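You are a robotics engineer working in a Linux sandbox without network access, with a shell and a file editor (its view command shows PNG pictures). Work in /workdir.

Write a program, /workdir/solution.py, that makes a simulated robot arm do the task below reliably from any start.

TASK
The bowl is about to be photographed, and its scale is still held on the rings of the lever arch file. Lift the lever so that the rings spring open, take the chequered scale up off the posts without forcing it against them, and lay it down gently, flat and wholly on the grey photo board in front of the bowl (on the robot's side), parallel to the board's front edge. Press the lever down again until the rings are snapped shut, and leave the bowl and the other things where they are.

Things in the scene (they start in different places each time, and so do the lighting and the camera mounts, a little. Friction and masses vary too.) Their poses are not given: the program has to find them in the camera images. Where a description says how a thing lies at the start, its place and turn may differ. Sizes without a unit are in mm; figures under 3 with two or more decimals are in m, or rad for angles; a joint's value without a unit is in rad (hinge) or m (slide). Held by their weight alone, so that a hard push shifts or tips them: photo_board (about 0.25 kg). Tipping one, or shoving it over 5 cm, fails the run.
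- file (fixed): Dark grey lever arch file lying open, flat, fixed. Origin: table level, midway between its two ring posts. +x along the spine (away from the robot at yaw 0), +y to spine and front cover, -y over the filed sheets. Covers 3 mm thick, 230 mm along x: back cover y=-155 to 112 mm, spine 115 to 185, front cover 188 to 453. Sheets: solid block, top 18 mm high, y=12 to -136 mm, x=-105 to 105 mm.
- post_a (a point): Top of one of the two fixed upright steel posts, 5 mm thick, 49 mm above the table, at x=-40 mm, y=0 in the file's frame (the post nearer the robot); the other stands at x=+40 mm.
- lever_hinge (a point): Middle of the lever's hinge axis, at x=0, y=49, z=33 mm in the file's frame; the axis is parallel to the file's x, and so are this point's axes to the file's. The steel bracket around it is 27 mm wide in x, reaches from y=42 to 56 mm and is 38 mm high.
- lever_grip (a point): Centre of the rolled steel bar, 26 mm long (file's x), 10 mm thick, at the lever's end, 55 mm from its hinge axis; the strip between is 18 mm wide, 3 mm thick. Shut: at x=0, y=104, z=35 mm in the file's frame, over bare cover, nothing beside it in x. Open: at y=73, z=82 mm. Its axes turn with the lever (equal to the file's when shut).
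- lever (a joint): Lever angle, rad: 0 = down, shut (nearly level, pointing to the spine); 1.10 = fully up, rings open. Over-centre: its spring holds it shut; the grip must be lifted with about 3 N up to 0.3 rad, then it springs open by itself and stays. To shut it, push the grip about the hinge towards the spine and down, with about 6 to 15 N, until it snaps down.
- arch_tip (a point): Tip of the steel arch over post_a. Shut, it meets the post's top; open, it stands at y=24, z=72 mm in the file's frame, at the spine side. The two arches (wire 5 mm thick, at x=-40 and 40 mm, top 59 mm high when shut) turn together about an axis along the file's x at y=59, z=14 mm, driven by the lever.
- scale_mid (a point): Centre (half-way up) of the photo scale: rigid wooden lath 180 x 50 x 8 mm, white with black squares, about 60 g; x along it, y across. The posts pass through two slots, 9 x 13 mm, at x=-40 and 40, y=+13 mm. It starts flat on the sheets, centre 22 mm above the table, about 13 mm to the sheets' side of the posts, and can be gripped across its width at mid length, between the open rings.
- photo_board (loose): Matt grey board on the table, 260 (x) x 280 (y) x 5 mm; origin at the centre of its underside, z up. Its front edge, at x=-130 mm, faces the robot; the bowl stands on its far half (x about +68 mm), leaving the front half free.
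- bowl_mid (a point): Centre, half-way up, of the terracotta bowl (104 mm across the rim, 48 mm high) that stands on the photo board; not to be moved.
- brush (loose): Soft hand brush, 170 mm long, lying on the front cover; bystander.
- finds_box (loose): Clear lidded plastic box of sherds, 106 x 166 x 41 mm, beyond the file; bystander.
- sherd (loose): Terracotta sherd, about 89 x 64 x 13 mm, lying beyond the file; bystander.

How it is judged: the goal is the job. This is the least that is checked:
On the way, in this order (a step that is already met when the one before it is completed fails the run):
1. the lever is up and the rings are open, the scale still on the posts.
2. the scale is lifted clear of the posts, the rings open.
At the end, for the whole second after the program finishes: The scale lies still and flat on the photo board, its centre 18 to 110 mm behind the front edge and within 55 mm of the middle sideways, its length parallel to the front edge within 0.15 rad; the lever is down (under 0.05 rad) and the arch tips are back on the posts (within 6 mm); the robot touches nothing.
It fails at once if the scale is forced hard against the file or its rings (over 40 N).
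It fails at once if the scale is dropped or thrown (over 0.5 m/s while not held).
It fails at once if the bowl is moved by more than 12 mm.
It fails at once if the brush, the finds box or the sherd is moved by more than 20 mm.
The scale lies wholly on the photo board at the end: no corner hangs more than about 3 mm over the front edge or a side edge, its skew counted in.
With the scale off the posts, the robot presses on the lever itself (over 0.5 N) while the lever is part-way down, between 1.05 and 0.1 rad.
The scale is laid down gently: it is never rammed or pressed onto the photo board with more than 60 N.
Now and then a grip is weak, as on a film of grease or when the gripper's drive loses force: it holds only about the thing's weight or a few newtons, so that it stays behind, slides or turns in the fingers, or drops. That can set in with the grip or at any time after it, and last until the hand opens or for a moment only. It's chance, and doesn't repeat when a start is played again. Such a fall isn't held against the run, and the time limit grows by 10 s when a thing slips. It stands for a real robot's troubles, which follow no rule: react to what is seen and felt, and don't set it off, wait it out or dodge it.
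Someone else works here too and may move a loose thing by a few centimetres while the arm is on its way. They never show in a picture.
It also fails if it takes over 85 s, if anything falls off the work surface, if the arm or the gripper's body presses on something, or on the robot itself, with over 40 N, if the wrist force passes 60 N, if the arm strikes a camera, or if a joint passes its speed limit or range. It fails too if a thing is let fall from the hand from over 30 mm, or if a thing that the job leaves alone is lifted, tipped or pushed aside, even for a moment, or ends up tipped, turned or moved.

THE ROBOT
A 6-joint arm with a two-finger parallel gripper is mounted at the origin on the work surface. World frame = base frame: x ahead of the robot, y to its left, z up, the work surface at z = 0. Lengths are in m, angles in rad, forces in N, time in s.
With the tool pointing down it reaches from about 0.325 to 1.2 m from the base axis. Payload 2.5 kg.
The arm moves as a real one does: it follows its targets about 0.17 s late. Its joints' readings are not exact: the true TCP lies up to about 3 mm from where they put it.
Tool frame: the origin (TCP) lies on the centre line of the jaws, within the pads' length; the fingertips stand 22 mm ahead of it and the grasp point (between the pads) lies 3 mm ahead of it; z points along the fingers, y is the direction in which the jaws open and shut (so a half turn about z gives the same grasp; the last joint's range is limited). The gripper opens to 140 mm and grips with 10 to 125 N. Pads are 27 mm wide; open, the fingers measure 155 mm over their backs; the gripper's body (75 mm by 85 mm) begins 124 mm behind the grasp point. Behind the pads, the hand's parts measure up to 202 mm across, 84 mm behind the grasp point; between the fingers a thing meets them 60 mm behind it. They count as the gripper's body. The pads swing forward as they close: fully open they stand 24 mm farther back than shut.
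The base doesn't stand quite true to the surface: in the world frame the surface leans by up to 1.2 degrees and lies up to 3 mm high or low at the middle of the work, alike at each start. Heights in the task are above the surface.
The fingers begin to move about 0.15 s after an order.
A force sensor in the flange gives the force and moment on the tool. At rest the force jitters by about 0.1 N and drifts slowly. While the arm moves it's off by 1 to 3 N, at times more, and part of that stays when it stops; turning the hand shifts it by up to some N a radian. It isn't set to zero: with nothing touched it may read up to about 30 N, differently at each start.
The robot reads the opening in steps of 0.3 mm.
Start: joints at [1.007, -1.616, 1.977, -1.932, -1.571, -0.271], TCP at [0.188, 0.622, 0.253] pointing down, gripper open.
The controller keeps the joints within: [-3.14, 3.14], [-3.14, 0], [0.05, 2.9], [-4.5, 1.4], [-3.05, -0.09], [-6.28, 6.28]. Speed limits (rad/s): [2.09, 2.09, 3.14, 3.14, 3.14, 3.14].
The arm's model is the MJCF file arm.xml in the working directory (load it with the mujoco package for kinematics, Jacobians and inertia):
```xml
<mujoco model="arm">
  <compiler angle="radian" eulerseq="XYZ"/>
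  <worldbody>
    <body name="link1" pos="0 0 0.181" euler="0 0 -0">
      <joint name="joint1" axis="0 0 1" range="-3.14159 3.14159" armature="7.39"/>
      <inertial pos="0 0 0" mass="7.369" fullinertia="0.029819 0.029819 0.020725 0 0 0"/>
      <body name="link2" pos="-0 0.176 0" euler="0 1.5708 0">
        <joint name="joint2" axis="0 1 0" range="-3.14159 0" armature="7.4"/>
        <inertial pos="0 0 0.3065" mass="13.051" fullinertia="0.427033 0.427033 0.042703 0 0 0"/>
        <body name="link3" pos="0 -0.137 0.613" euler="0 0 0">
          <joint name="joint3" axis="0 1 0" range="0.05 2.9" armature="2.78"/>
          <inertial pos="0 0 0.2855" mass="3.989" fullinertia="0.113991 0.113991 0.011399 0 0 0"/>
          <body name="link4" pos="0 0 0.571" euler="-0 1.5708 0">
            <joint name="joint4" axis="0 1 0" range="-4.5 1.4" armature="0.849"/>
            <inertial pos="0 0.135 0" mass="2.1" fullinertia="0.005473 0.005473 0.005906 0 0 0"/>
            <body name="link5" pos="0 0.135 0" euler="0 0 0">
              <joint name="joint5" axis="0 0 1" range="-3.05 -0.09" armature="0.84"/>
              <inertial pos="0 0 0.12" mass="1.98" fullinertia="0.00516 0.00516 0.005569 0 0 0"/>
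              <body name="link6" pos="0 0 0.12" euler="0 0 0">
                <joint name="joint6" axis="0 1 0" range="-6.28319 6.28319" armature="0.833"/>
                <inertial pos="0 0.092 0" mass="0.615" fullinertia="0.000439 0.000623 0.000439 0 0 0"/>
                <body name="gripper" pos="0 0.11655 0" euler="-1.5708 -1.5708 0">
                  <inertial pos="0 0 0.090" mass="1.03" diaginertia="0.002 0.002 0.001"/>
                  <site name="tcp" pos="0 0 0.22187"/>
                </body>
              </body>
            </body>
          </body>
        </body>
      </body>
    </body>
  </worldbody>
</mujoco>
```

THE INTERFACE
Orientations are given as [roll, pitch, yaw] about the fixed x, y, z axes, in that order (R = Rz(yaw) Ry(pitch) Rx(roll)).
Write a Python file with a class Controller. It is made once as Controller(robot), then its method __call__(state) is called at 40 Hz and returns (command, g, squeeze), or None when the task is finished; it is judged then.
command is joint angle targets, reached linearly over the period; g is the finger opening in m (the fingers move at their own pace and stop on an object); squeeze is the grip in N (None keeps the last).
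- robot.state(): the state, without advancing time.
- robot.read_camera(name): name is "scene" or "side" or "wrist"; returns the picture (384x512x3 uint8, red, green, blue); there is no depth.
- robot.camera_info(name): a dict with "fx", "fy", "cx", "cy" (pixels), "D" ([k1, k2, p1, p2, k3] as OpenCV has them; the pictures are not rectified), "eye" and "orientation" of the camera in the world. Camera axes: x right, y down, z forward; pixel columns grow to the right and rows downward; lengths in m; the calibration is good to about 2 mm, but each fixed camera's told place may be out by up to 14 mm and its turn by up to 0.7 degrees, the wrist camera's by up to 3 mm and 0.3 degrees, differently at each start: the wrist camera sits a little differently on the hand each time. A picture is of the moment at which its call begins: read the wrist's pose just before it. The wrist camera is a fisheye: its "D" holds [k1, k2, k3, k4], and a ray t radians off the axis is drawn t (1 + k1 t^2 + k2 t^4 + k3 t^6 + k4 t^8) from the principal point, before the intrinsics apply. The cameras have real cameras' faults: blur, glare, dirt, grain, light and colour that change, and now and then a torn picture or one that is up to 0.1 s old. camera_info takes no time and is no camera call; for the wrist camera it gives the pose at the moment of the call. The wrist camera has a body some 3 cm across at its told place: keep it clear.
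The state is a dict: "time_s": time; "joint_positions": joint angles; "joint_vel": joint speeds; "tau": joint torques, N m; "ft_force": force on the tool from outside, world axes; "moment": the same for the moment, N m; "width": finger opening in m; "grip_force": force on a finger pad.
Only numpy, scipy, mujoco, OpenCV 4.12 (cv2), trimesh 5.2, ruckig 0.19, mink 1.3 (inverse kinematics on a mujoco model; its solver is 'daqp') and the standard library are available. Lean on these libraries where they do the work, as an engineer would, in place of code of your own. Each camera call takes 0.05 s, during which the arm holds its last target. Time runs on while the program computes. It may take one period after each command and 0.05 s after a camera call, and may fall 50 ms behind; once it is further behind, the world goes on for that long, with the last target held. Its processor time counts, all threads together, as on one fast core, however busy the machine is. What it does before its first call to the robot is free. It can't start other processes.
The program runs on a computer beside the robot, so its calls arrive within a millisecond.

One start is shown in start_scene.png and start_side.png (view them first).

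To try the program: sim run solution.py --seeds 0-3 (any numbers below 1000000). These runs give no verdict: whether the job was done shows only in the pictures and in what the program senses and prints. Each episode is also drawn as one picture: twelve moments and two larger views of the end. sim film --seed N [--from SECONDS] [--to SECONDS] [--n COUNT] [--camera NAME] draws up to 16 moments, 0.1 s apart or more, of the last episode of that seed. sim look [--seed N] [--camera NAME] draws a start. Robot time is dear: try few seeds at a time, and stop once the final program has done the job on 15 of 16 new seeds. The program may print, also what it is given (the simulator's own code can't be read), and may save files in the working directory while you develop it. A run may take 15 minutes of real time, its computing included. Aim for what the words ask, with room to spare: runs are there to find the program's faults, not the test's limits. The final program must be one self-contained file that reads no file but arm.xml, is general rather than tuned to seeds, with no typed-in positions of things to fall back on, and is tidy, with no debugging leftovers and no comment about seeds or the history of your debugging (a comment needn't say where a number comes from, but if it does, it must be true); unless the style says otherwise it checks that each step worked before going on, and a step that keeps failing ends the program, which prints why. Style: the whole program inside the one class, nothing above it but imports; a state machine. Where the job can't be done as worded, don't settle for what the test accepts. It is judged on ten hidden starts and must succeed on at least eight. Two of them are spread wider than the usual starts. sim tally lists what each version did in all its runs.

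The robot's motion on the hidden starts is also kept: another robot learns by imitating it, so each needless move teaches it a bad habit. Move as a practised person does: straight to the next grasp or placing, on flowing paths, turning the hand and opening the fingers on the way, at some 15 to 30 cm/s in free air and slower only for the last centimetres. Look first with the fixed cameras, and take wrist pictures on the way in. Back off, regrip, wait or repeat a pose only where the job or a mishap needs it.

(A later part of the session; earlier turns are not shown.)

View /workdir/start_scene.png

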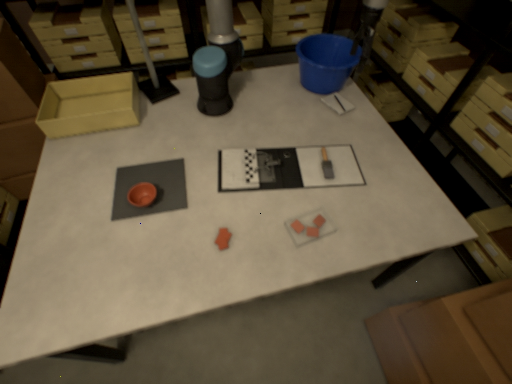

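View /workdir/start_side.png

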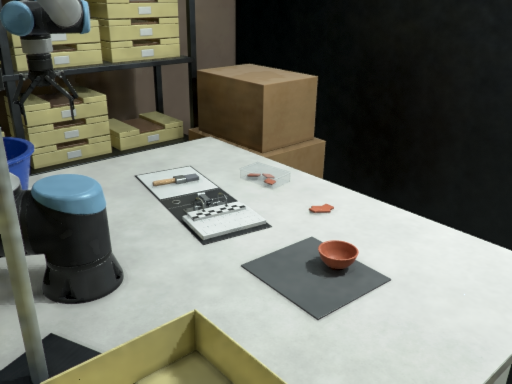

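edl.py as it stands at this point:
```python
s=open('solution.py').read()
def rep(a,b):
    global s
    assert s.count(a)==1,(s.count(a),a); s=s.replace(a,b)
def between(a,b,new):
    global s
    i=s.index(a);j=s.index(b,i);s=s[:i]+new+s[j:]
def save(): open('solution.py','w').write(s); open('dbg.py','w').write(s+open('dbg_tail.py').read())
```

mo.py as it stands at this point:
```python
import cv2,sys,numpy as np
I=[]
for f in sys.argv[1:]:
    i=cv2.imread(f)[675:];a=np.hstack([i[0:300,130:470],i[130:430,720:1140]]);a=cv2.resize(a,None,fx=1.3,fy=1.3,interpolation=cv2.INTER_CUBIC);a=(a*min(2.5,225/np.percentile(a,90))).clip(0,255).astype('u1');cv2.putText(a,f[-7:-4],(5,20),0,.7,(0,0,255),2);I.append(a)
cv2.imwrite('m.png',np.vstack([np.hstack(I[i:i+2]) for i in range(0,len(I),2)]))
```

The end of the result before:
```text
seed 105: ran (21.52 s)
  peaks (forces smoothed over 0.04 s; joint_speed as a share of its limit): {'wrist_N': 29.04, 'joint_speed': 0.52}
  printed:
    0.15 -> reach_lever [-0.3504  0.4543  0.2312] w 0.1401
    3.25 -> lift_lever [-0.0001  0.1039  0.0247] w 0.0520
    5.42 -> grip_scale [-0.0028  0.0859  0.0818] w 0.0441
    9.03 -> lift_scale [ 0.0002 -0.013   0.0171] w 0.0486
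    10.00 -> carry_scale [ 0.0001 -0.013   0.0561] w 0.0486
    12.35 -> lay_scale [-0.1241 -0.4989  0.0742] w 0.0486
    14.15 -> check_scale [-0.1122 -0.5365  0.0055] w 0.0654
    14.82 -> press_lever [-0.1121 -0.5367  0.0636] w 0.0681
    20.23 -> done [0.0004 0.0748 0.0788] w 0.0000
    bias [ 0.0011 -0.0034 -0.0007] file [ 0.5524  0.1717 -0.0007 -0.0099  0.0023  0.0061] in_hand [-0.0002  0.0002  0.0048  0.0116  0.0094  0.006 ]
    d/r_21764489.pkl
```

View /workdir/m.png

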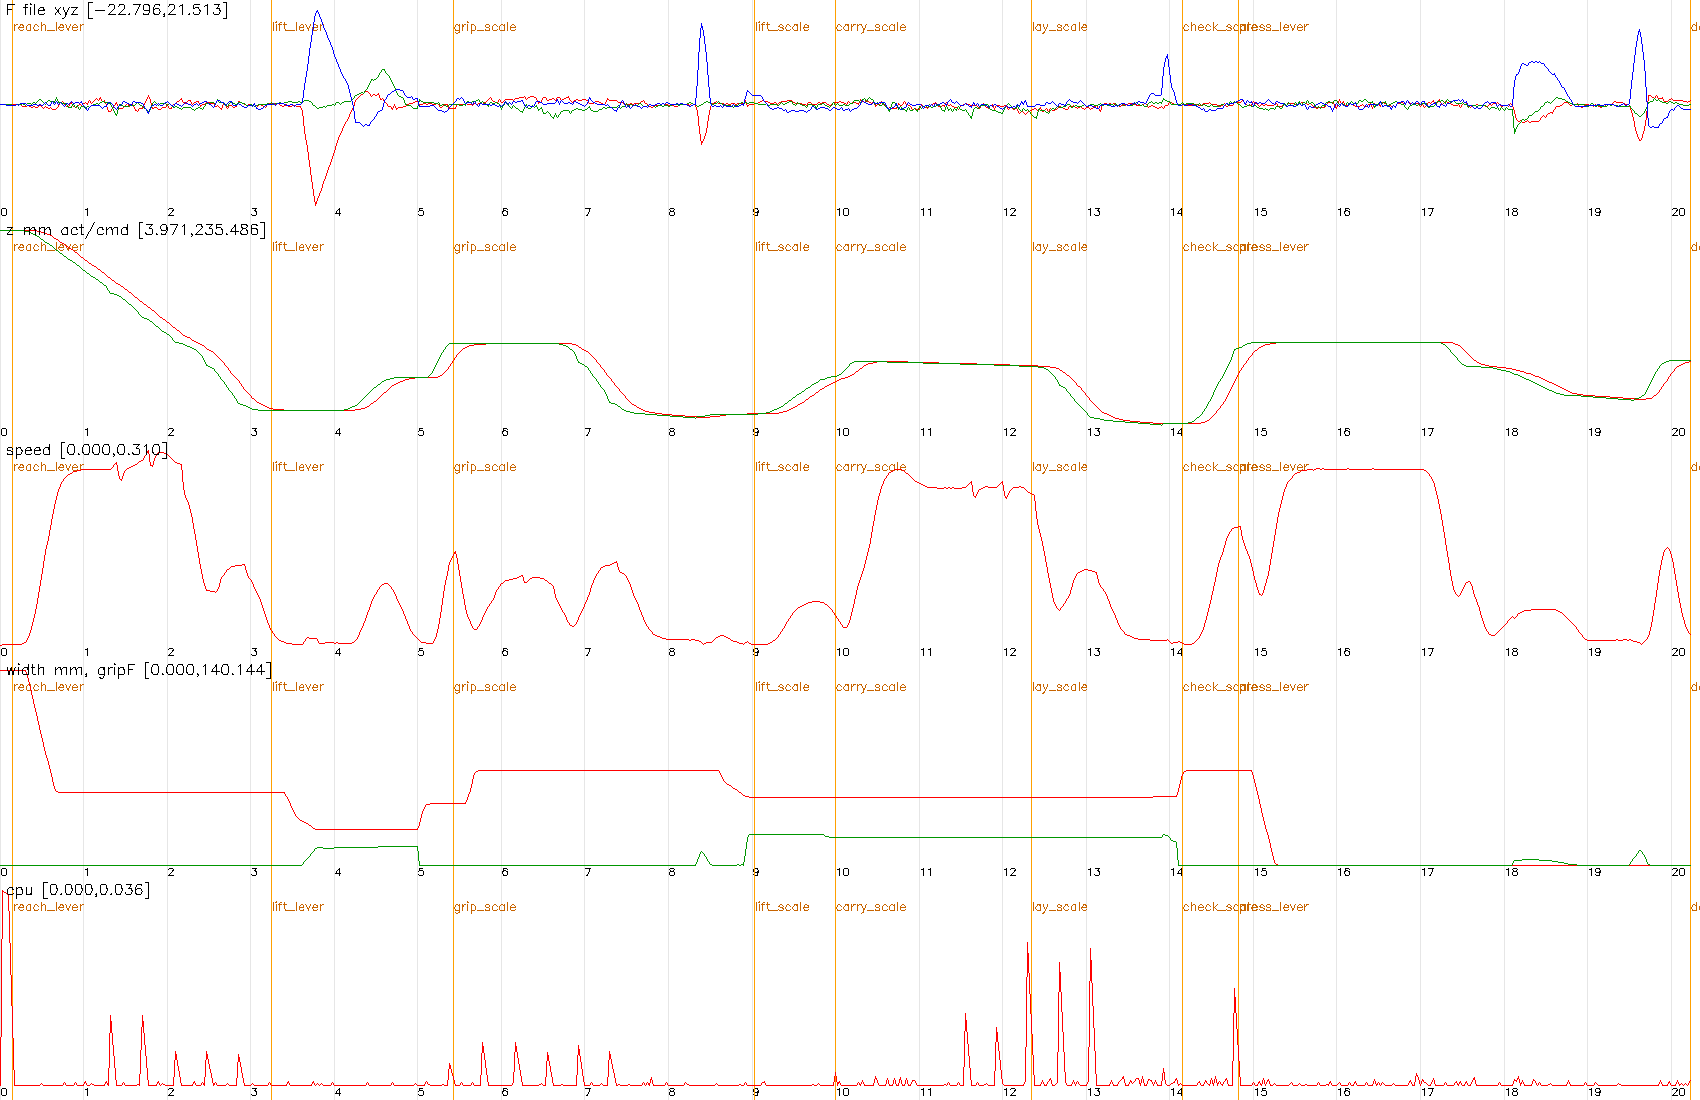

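```bash
cd /workdir; awk 'length>120{print FILENAME": "FNR}' solution.py; for n in $(grep -oP '^    \K[A-Z_]+(?= =)|def \K\w+' solution.py | sort -u); do c=$(grep -cw $n solution.py); [ $c -lt 2 ] && echo unused $n; done; wc -l solution.py; sed -n 1,92p solution.py; sim run solution.py --seeds 200-207 | grep -v drawn
```

```text
unused SHEETS_TOP
unused __call__
unused __init__
840 solution.py
"""Open a lever arch file, move its photo scale to the photo board, and shut the file again."""
from types import SimpleNamespace

import cv2
import mujoco
import numpy as np
from scipy.spatial.transform import Rotation


class Controller:
    """A state machine: each state is a generator that yields once per control period and
    returns the name of the next state.

    A pose is [x, y, z, rx, ry, rz] with R = Rx Ry Rz, so that rx and ry are a lean in world
    axes and rz is the heading. The hand's frame stands between the shut fingertips, with z up
    along the fingers, y along the jaws' travel and x towards the wrist camera.
    """

    PERIOD = 0.025
    LAG = 0.2                   # time the arm needs to catch up with its target
    LOOK_EVERY = 0.3
    MAX_TRIES = 4
    FAST, NEAR, TOUCH = 0.28, 0.13, 0.008       # speeds: free air, close to things, feeling
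    TURN_RATE = 1.7
    MIN_REACH = 0.315           # paths bend round the base at this distance

    TIP = 0.022                 # shut fingertips ahead of the TCP
    PAD_HALF = 0.0135

    HINGE = np.array([0.0, 0.049, 0.033])       # file frame
    LEVER_LENGTH = 0.055
    LEVER_REST = 0.036          # slope of the shut lever
    LEVER_OPEN = 1.10
    BAR_LENGTH = 0.026
    PRESS_RADIUS = 0.041        # where the fingertips bear on the lever's strip
    STRIP_HALF = 0.0015
    SHEETS_TOP = 0.018
    ON_POSTS = np.array([0.0, -0.013, 0.022])   # scale's centre with the posts in mid slot
    SCALE_HALF = np.array([0.090, 0.025, 0.004])
    SCALE_WIDTH = 0.050
    STEEP = 0.25                # a scale that slopes more across its width is propped up
    BOARD_HALF = np.array([0.130, 0.140])
    BOARD_TOP = 0.005
    SET_BACK = 0.060            # scale's centre behind the board's front edge
    LIFT_HEIGHT = 0.062         # fingertips above the table: the scale is off the posts,
    CARRY_HEIGHT = 0.080        # it passes over the bowl,
    CLEAR_HEIGHT = 0.102        # the fingers pass over the raised lever

    # What a finger could land on, as (x0, x1, y0, y1, top) in mm.
    FILE_BLOCKS = ((-115, 115, -155, 453, 3), (-105, 105, -136, 12, 18),        # covers, sheets
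                   (-44, -36, -4, 64, 80), (36, 44, -4, 64, 80), (-14, 14, 42, 80, 87))     # rings, lever
    BOARD_BLOCKS = ((-130, 130, -140, 140, 5), (12, 124, -100, 100, 53))        # board, the bowl's zone

    def __init__(self, robot):
        self.arm = mujoco.MjModel.from_xml_path("arm.xml")
        self.arm_data = mujoco.MjData(self.arm)
        self.robot = robot
        self.build_outlines()

        self.now = None         # the robot's latest state
        self.joints = None      # joint targets
        self.goal = None        # where the hand ends up once all strokes have run
        self.strokes = []
        self.lead = 0.0
        self.opening, self.squeeze = 0.14, 20.0
        self.force_zero = np.zeros(3)
        self.last_look = -np.inf

        self.file = self.board = self.scale = self.in_hand = None
        self.file_sightings = []
        self.camera_bias = np.zeros(3)          # the wrist camera's offset, hand frame
        self.lever_pulled = self.sheets_felt = False
        self.board_seen = -np.inf

        self.tries = {}
        self.state_name = "survey"
        self.state = self.survey()

    def __call__(self, state):
        self.now = state
        if self.joints is None:
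            self.joints = np.array(state["joint_positions"])
            self.goal = self.hand()
            self.force_zero = np.array(state["ft_force"])
        while self.state_name not in ("done", "failed"):
            try:
                next(self.state)
                return self.command(), self.opening, self.squeeze
            except StopIteration as end:
                self.enter(end.value)
        return None

seed 200: ran (21.11 s, 0.06 s of it while the program computed)
  peaks (forces smoothed over 0.04 s; joint_speed as a share of its limit): {'wrist_N': 17.78, 'joint_speed': 0.53}
seed 201: ran (19.92 s, 0.05 s of it while the program computed)
  peaks (forces smoothed over 0.04 s; joint_speed as a share of its limit): {'wrist_N': 22.9, 'joint_speed': 0.51}
seed 202: ran (20.02 s)
  peaks (forces smoothed over 0.04 s; joint_speed as a share of its limit): {'wrist_N': 22.32, 'joint_speed': 0.51}
seed 203: ran (20.45 s)
  peaks (forces smoothed over 0.04 s; joint_speed as a share of its limit): {'wrist_N': 27.8, 'joint_speed': 0.51}
seed 204: ran (20.27 s)
  peaks (forces smoothed over 0.04 s; joint_speed as a share of its limit): {'wrist_N': 17.87, 'joint_speed': 0.51}
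seed 205: ran (25.56 s, 0.06 s of it while the program computed)
  peaks (forces smoothed over 0.04 s; joint_speed as a share of its limit): {'wrist_N': 15.52, 'joint_speed': 0.52}
  printed:
    9.6 s, lift_scale: the scale stayed behind
seed 206: ran (20.27 s)
  peaks (forces smoothed over 0.04 s; joint_speed as a share of its limit): {'wrist_N': 22.65, 'joint_speed': 0.5}
seed 207: ran (20.65 s)
  peaks (forces smoothed over 0.04 s; joint_speed as a share of its limit): {'wrist_N': 20.14, 'joint_speed': 0.52}
8 run
```

```bash
cd /workdir; python - <<'E'
from edl import *
rep('"""Open a lever arch file, move its photo scale to the photo board, and shut the file again."""\n','')
rep('    """A state machine: each state is a generator that yields once per control period and\n    returns','    """Open a lever arch file, move its photo scale to the photo board, and shut the file again.\n\n    A state machine: each state is a generator that yields once per control period and\n    returns')
rep("    SHEETS_TOP = 0.018\n","")
save()
E
sim run solution.py --seeds 208-215 | grep -v drawn; python mo.py pics/film_*_20[0-7].png; cp m.png ma.png; python mo.py pics/film_*_20[89].png pics/film_*_21[0-5].png; sim tally | tail -8
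```

View /workdir/ma.png

View /workdir/m.png

```text
seed 208: ran (21.15 s)
  peaks (forces smoothed over 0.04 s; joint_speed as a share of its limit): {'wrist_N': 19.41, 'joint_speed': 0.52}
seed 209: ran (20.6 s)
  peaks (forces smoothed over 0.04 s; joint_speed as a share of its limit): {'wrist_N': 20.32, 'joint_speed': 0.51}
seed 210: ran (19.82 s)
  peaks (forces smoothed over 0.04 s; joint_speed as a share of its limit): {'wrist_N': 20.71, 'joint_speed': 0.5}
seed 211: ran (21.05 s)
  peaks (forces smoothed over 0.04 s; joint_speed as a share of its limit): {'wrist_N': 19.05, 'joint_speed': 0.52}
seed 212: ran (20.3 s)
  peaks (forces smoothed over 0.04 s; joint_speed as a share of its limit): {'wrist_N': 19.47, 'joint_speed': 0.51}
seed 213: ran (20.95 s)
  peaks (forces smoothed over 0.04 s; joint_speed as a share of its limit): {'wrist_N': 22.12, 'joint_speed': 0.51}
seed 214: ran (20.42 s)
  peaks (forces smoothed over 0.04 s; joint_speed as a share of its limit): {'wrist_N': 18.73, 'joint_speed': 0.51}
seed 215: ran (20.25 s)
  peaks (forces smoothed over 0.04 s; joint_speed as a share of its limit): {'wrist_N': 18.14, 'joint_speed': 0.52}
8 run
version 19, inj.py: 1 runs, on seeds 7; peak wrist force 35 N, highest fall 48 mm, largest shift of a thing to be left alone 0 mm
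version 20, inj.py: 1 runs, on seeds 17; peak wrist force 20 N, highest fall 12 mm, largest shift of a thing to be left alone 0 mm
version 21, inj.py: 1 runs, on seeds 7; peak wrist force 27 N, highest fall 48 mm, largest shift of a thing to be left alone 0 mm
version 22, solution.py: 8 runs, on seeds 100-107; peak wrist force 30 N, highest fall 0 mm, largest shift of a thing to be left alone 0 mm
version 23, dbg.py: 1 runs, on seeds 105; peak wrist force 30 N, highest fall 0 mm, largest shift of a thing to be left alone 0 mm
version 24, dbg.py: 1 runs, on seeds 105; peak wrist force 29 N, highest fall 0 mm, largest shift of a thing to be left alone 0 mm
version 25, solution.py: 8 runs, on seeds 200-207; peak wrist force 28 N, highest fall 0 mm, largest shift of a thing to be left alone 0 mm
version 26, solution.py as it stands: 8 runs, on seeds 208-215; peak wrist force 22 N, highest fall 0 mm, largest shift of a thing to be left alone 0 mm
```

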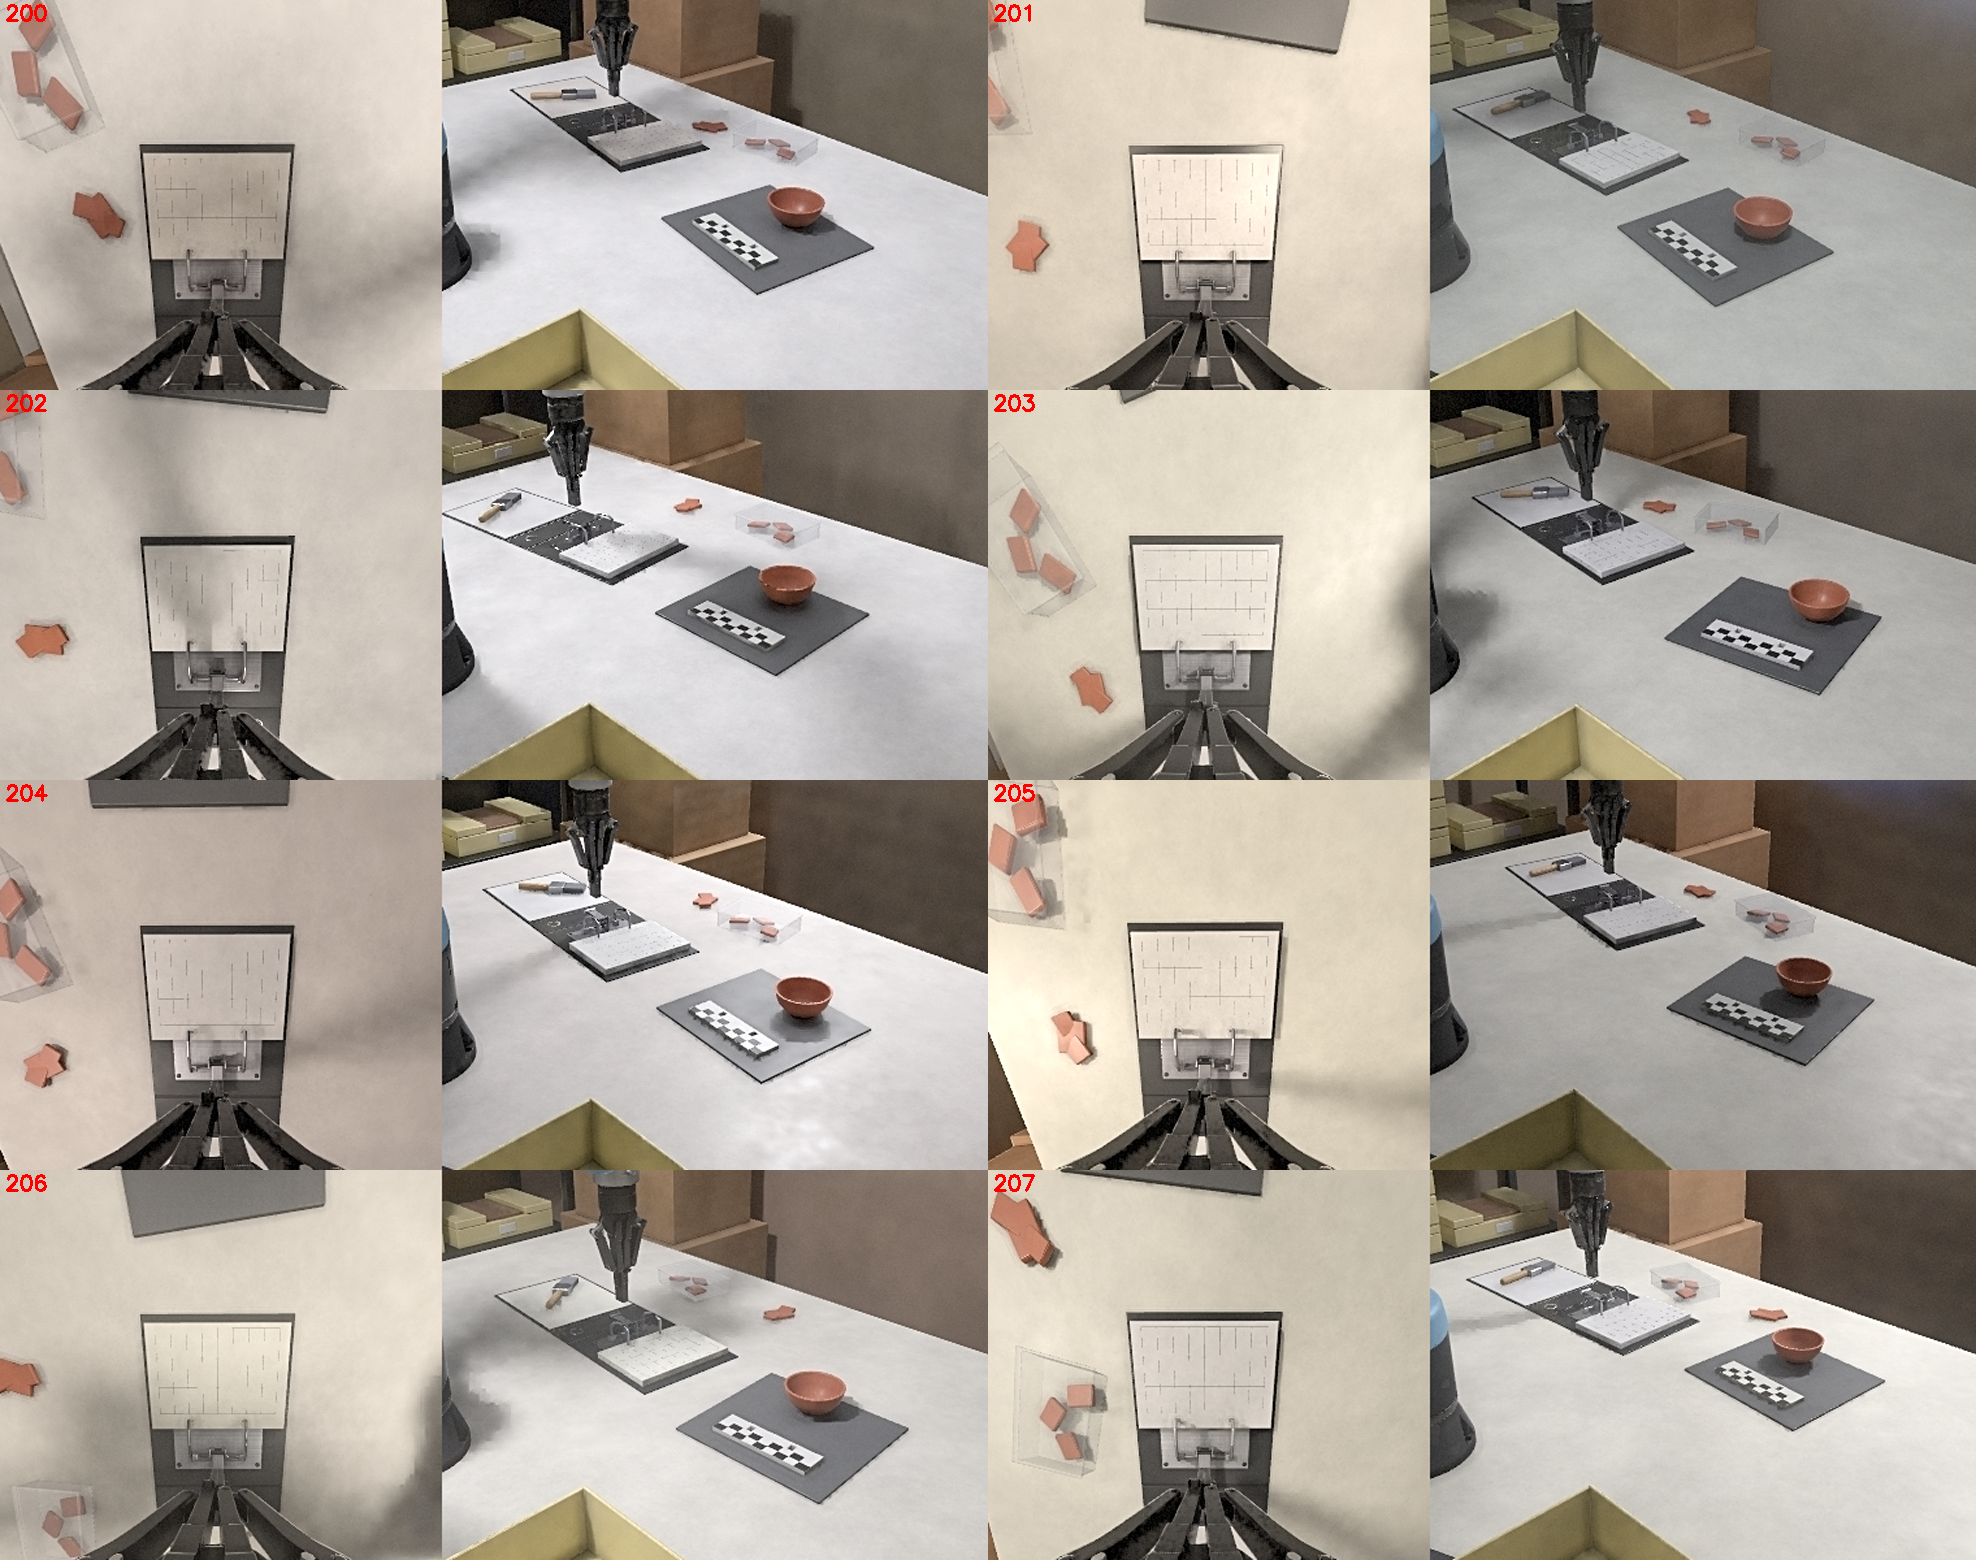

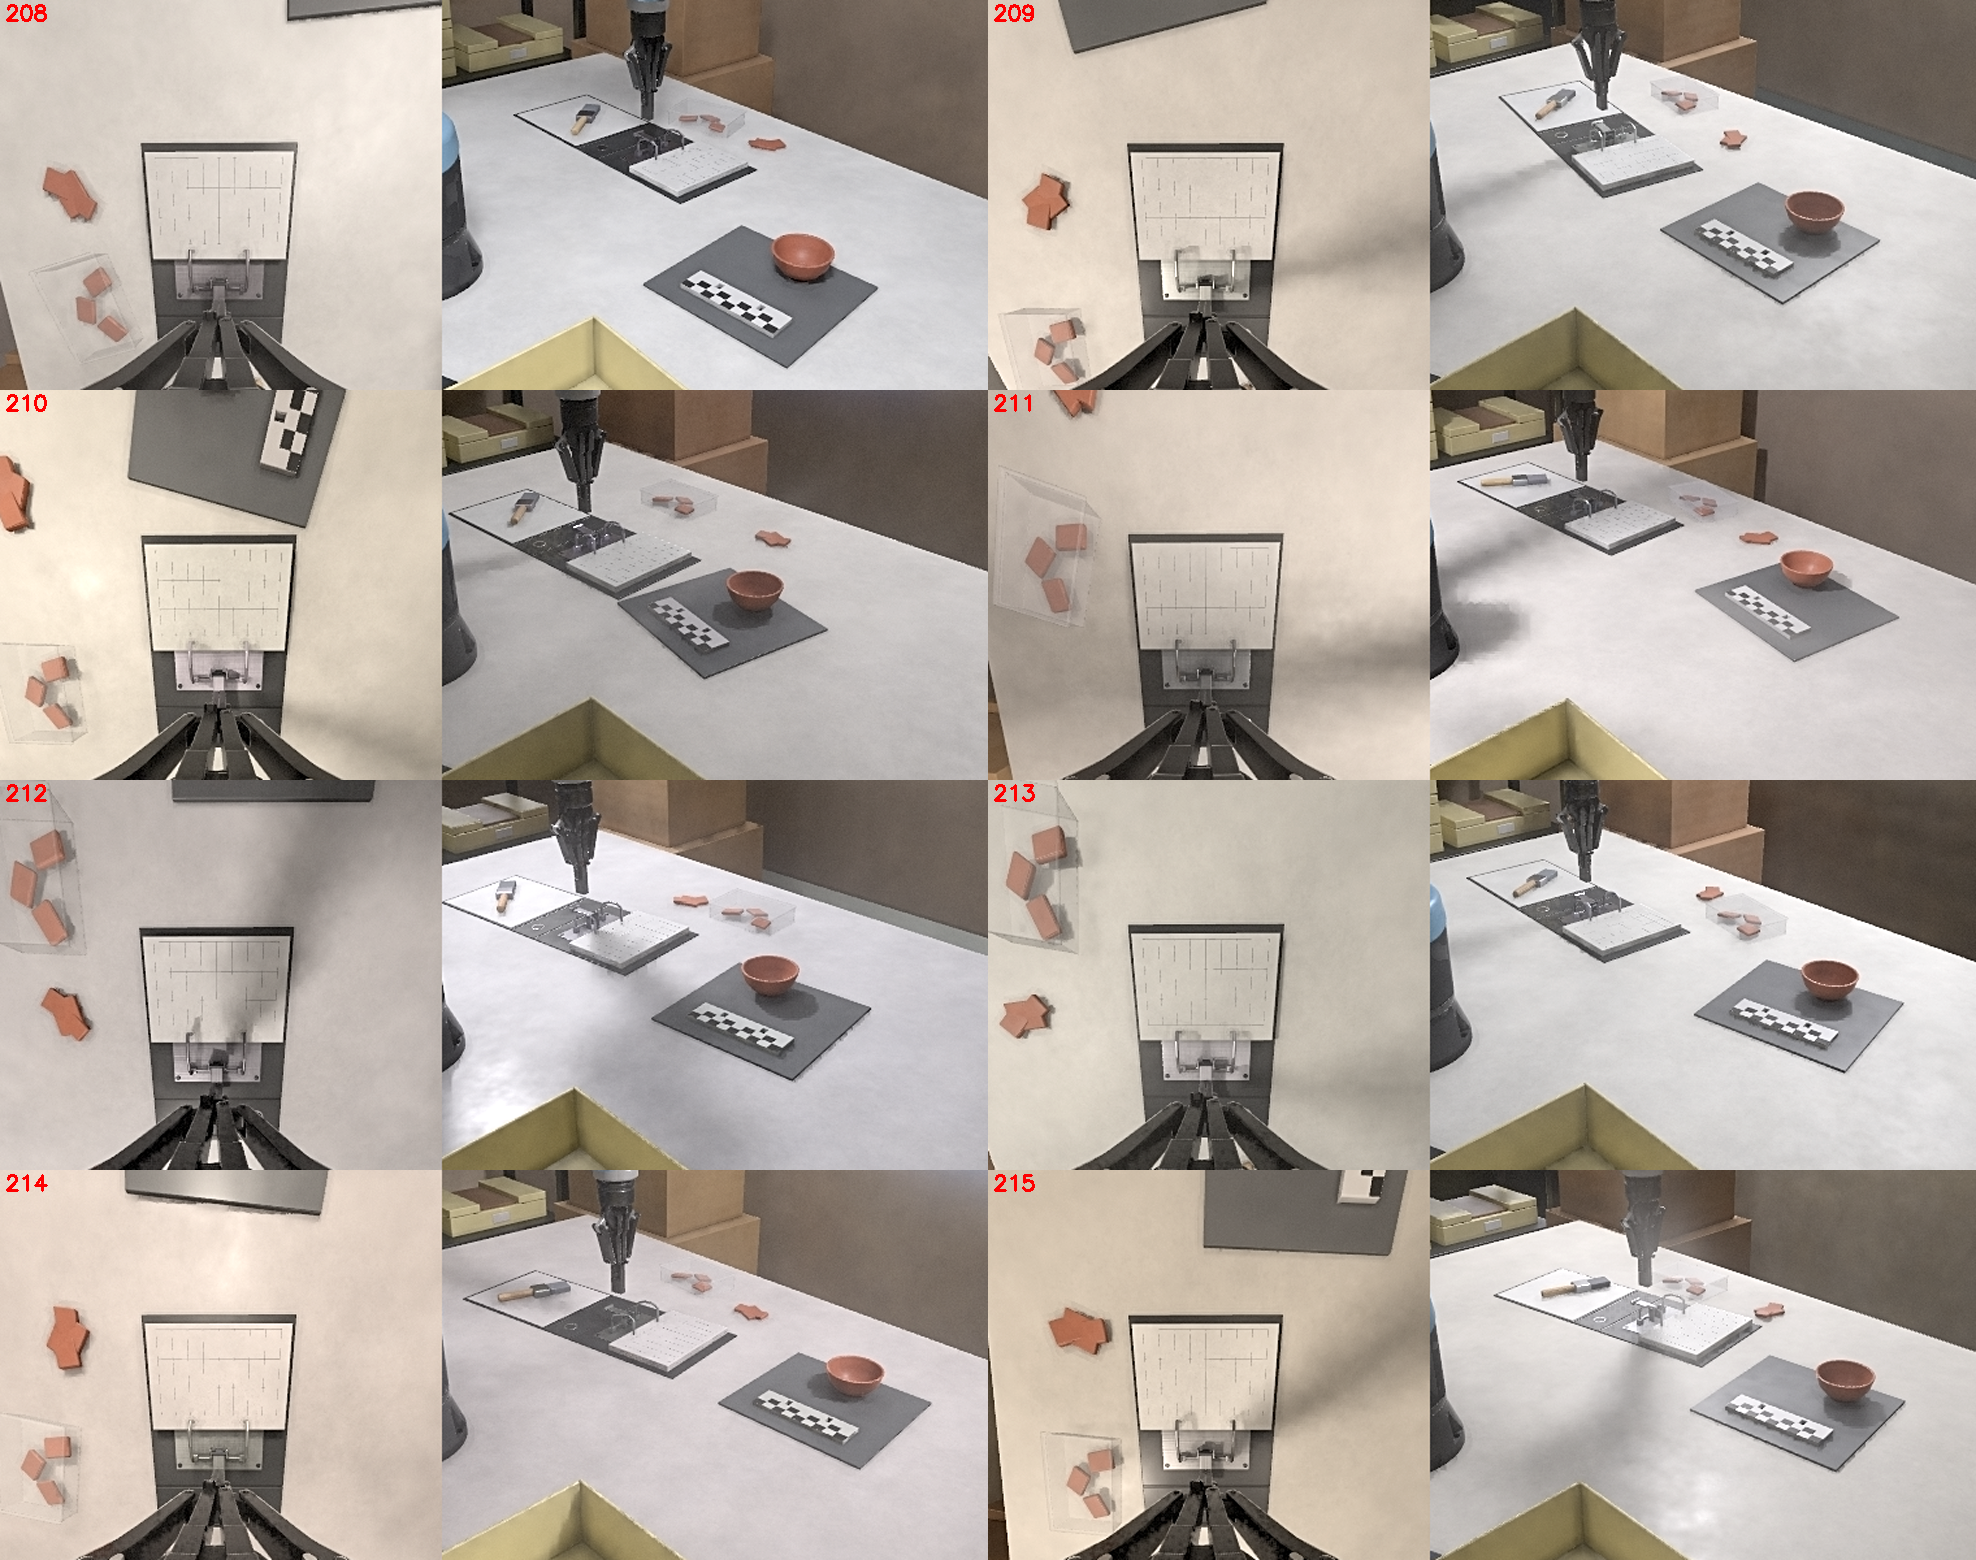

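```bash
cd /workdir; sim tally
```

```text
versions 1-14: 41 runs
version 15, inj.py: 1 runs, on seeds 14; peak wrist force 15 N, highest fall 48 mm, largest shift of a thing to be left alone 0 mm
version 16, inj.py: 1 runs, on seeds 15; peak wrist force 20 N, highest fall 0 mm, largest shift of a thing to be left alone 0 mm
version 17, inj.py: 1 runs, on seeds 16; peak wrist force 19 N, highest fall 48 mm, largest shift of a thing to be left alone 0 mm
version 18, inj.py: 1 runs, on seeds 7; peak wrist force 21 N, highest fall 45 mm, largest shift of a thing to be left alone 0 mm
version 19, inj.py: 1 runs, on seeds 7; peak wrist force 35 N, highest fall 48 mm, largest shift of a thing to be left alone 0 mm
version 20, inj.py: 1 runs, on seeds 17; peak wrist force 20 N, highest fall 12 mm, largest shift of a thing to be left alone 0 mm
version 21, inj.py: 1 runs, on seeds 7; peak wrist force 27 N, highest fall 48 mm, largest shift of a thing to be left alone 0 mm
version 22, solution.py: 8 runs, on seeds 100-107; peak wrist force 30 N, highest fall 0 mm, largest shift of a thing to be left alone 0 mm
version 23, dbg.py: 1 runs, on seeds 105; peak wrist force 30 N, highest fall 0 mm, largest shift of a thing to be left alone 0 mm
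version 24, dbg.py: 1 runs, on seeds 105; peak wrist force 29 N, highest fall 0 mm, largest shift of a thing to be left alone 0 mm
version 25, solution.py: 8 runs, on seeds 200-207; peak wrist force 28 N, highest fall 0 mm, largest shift of a thing to be left alone 0 mm
version 26, solution.py as it stands: 8 runs, on seeds 208-215; peak wrist force 22 N, highest fall 0 mm, largest shift of a thing to be left alone 0 mm
```

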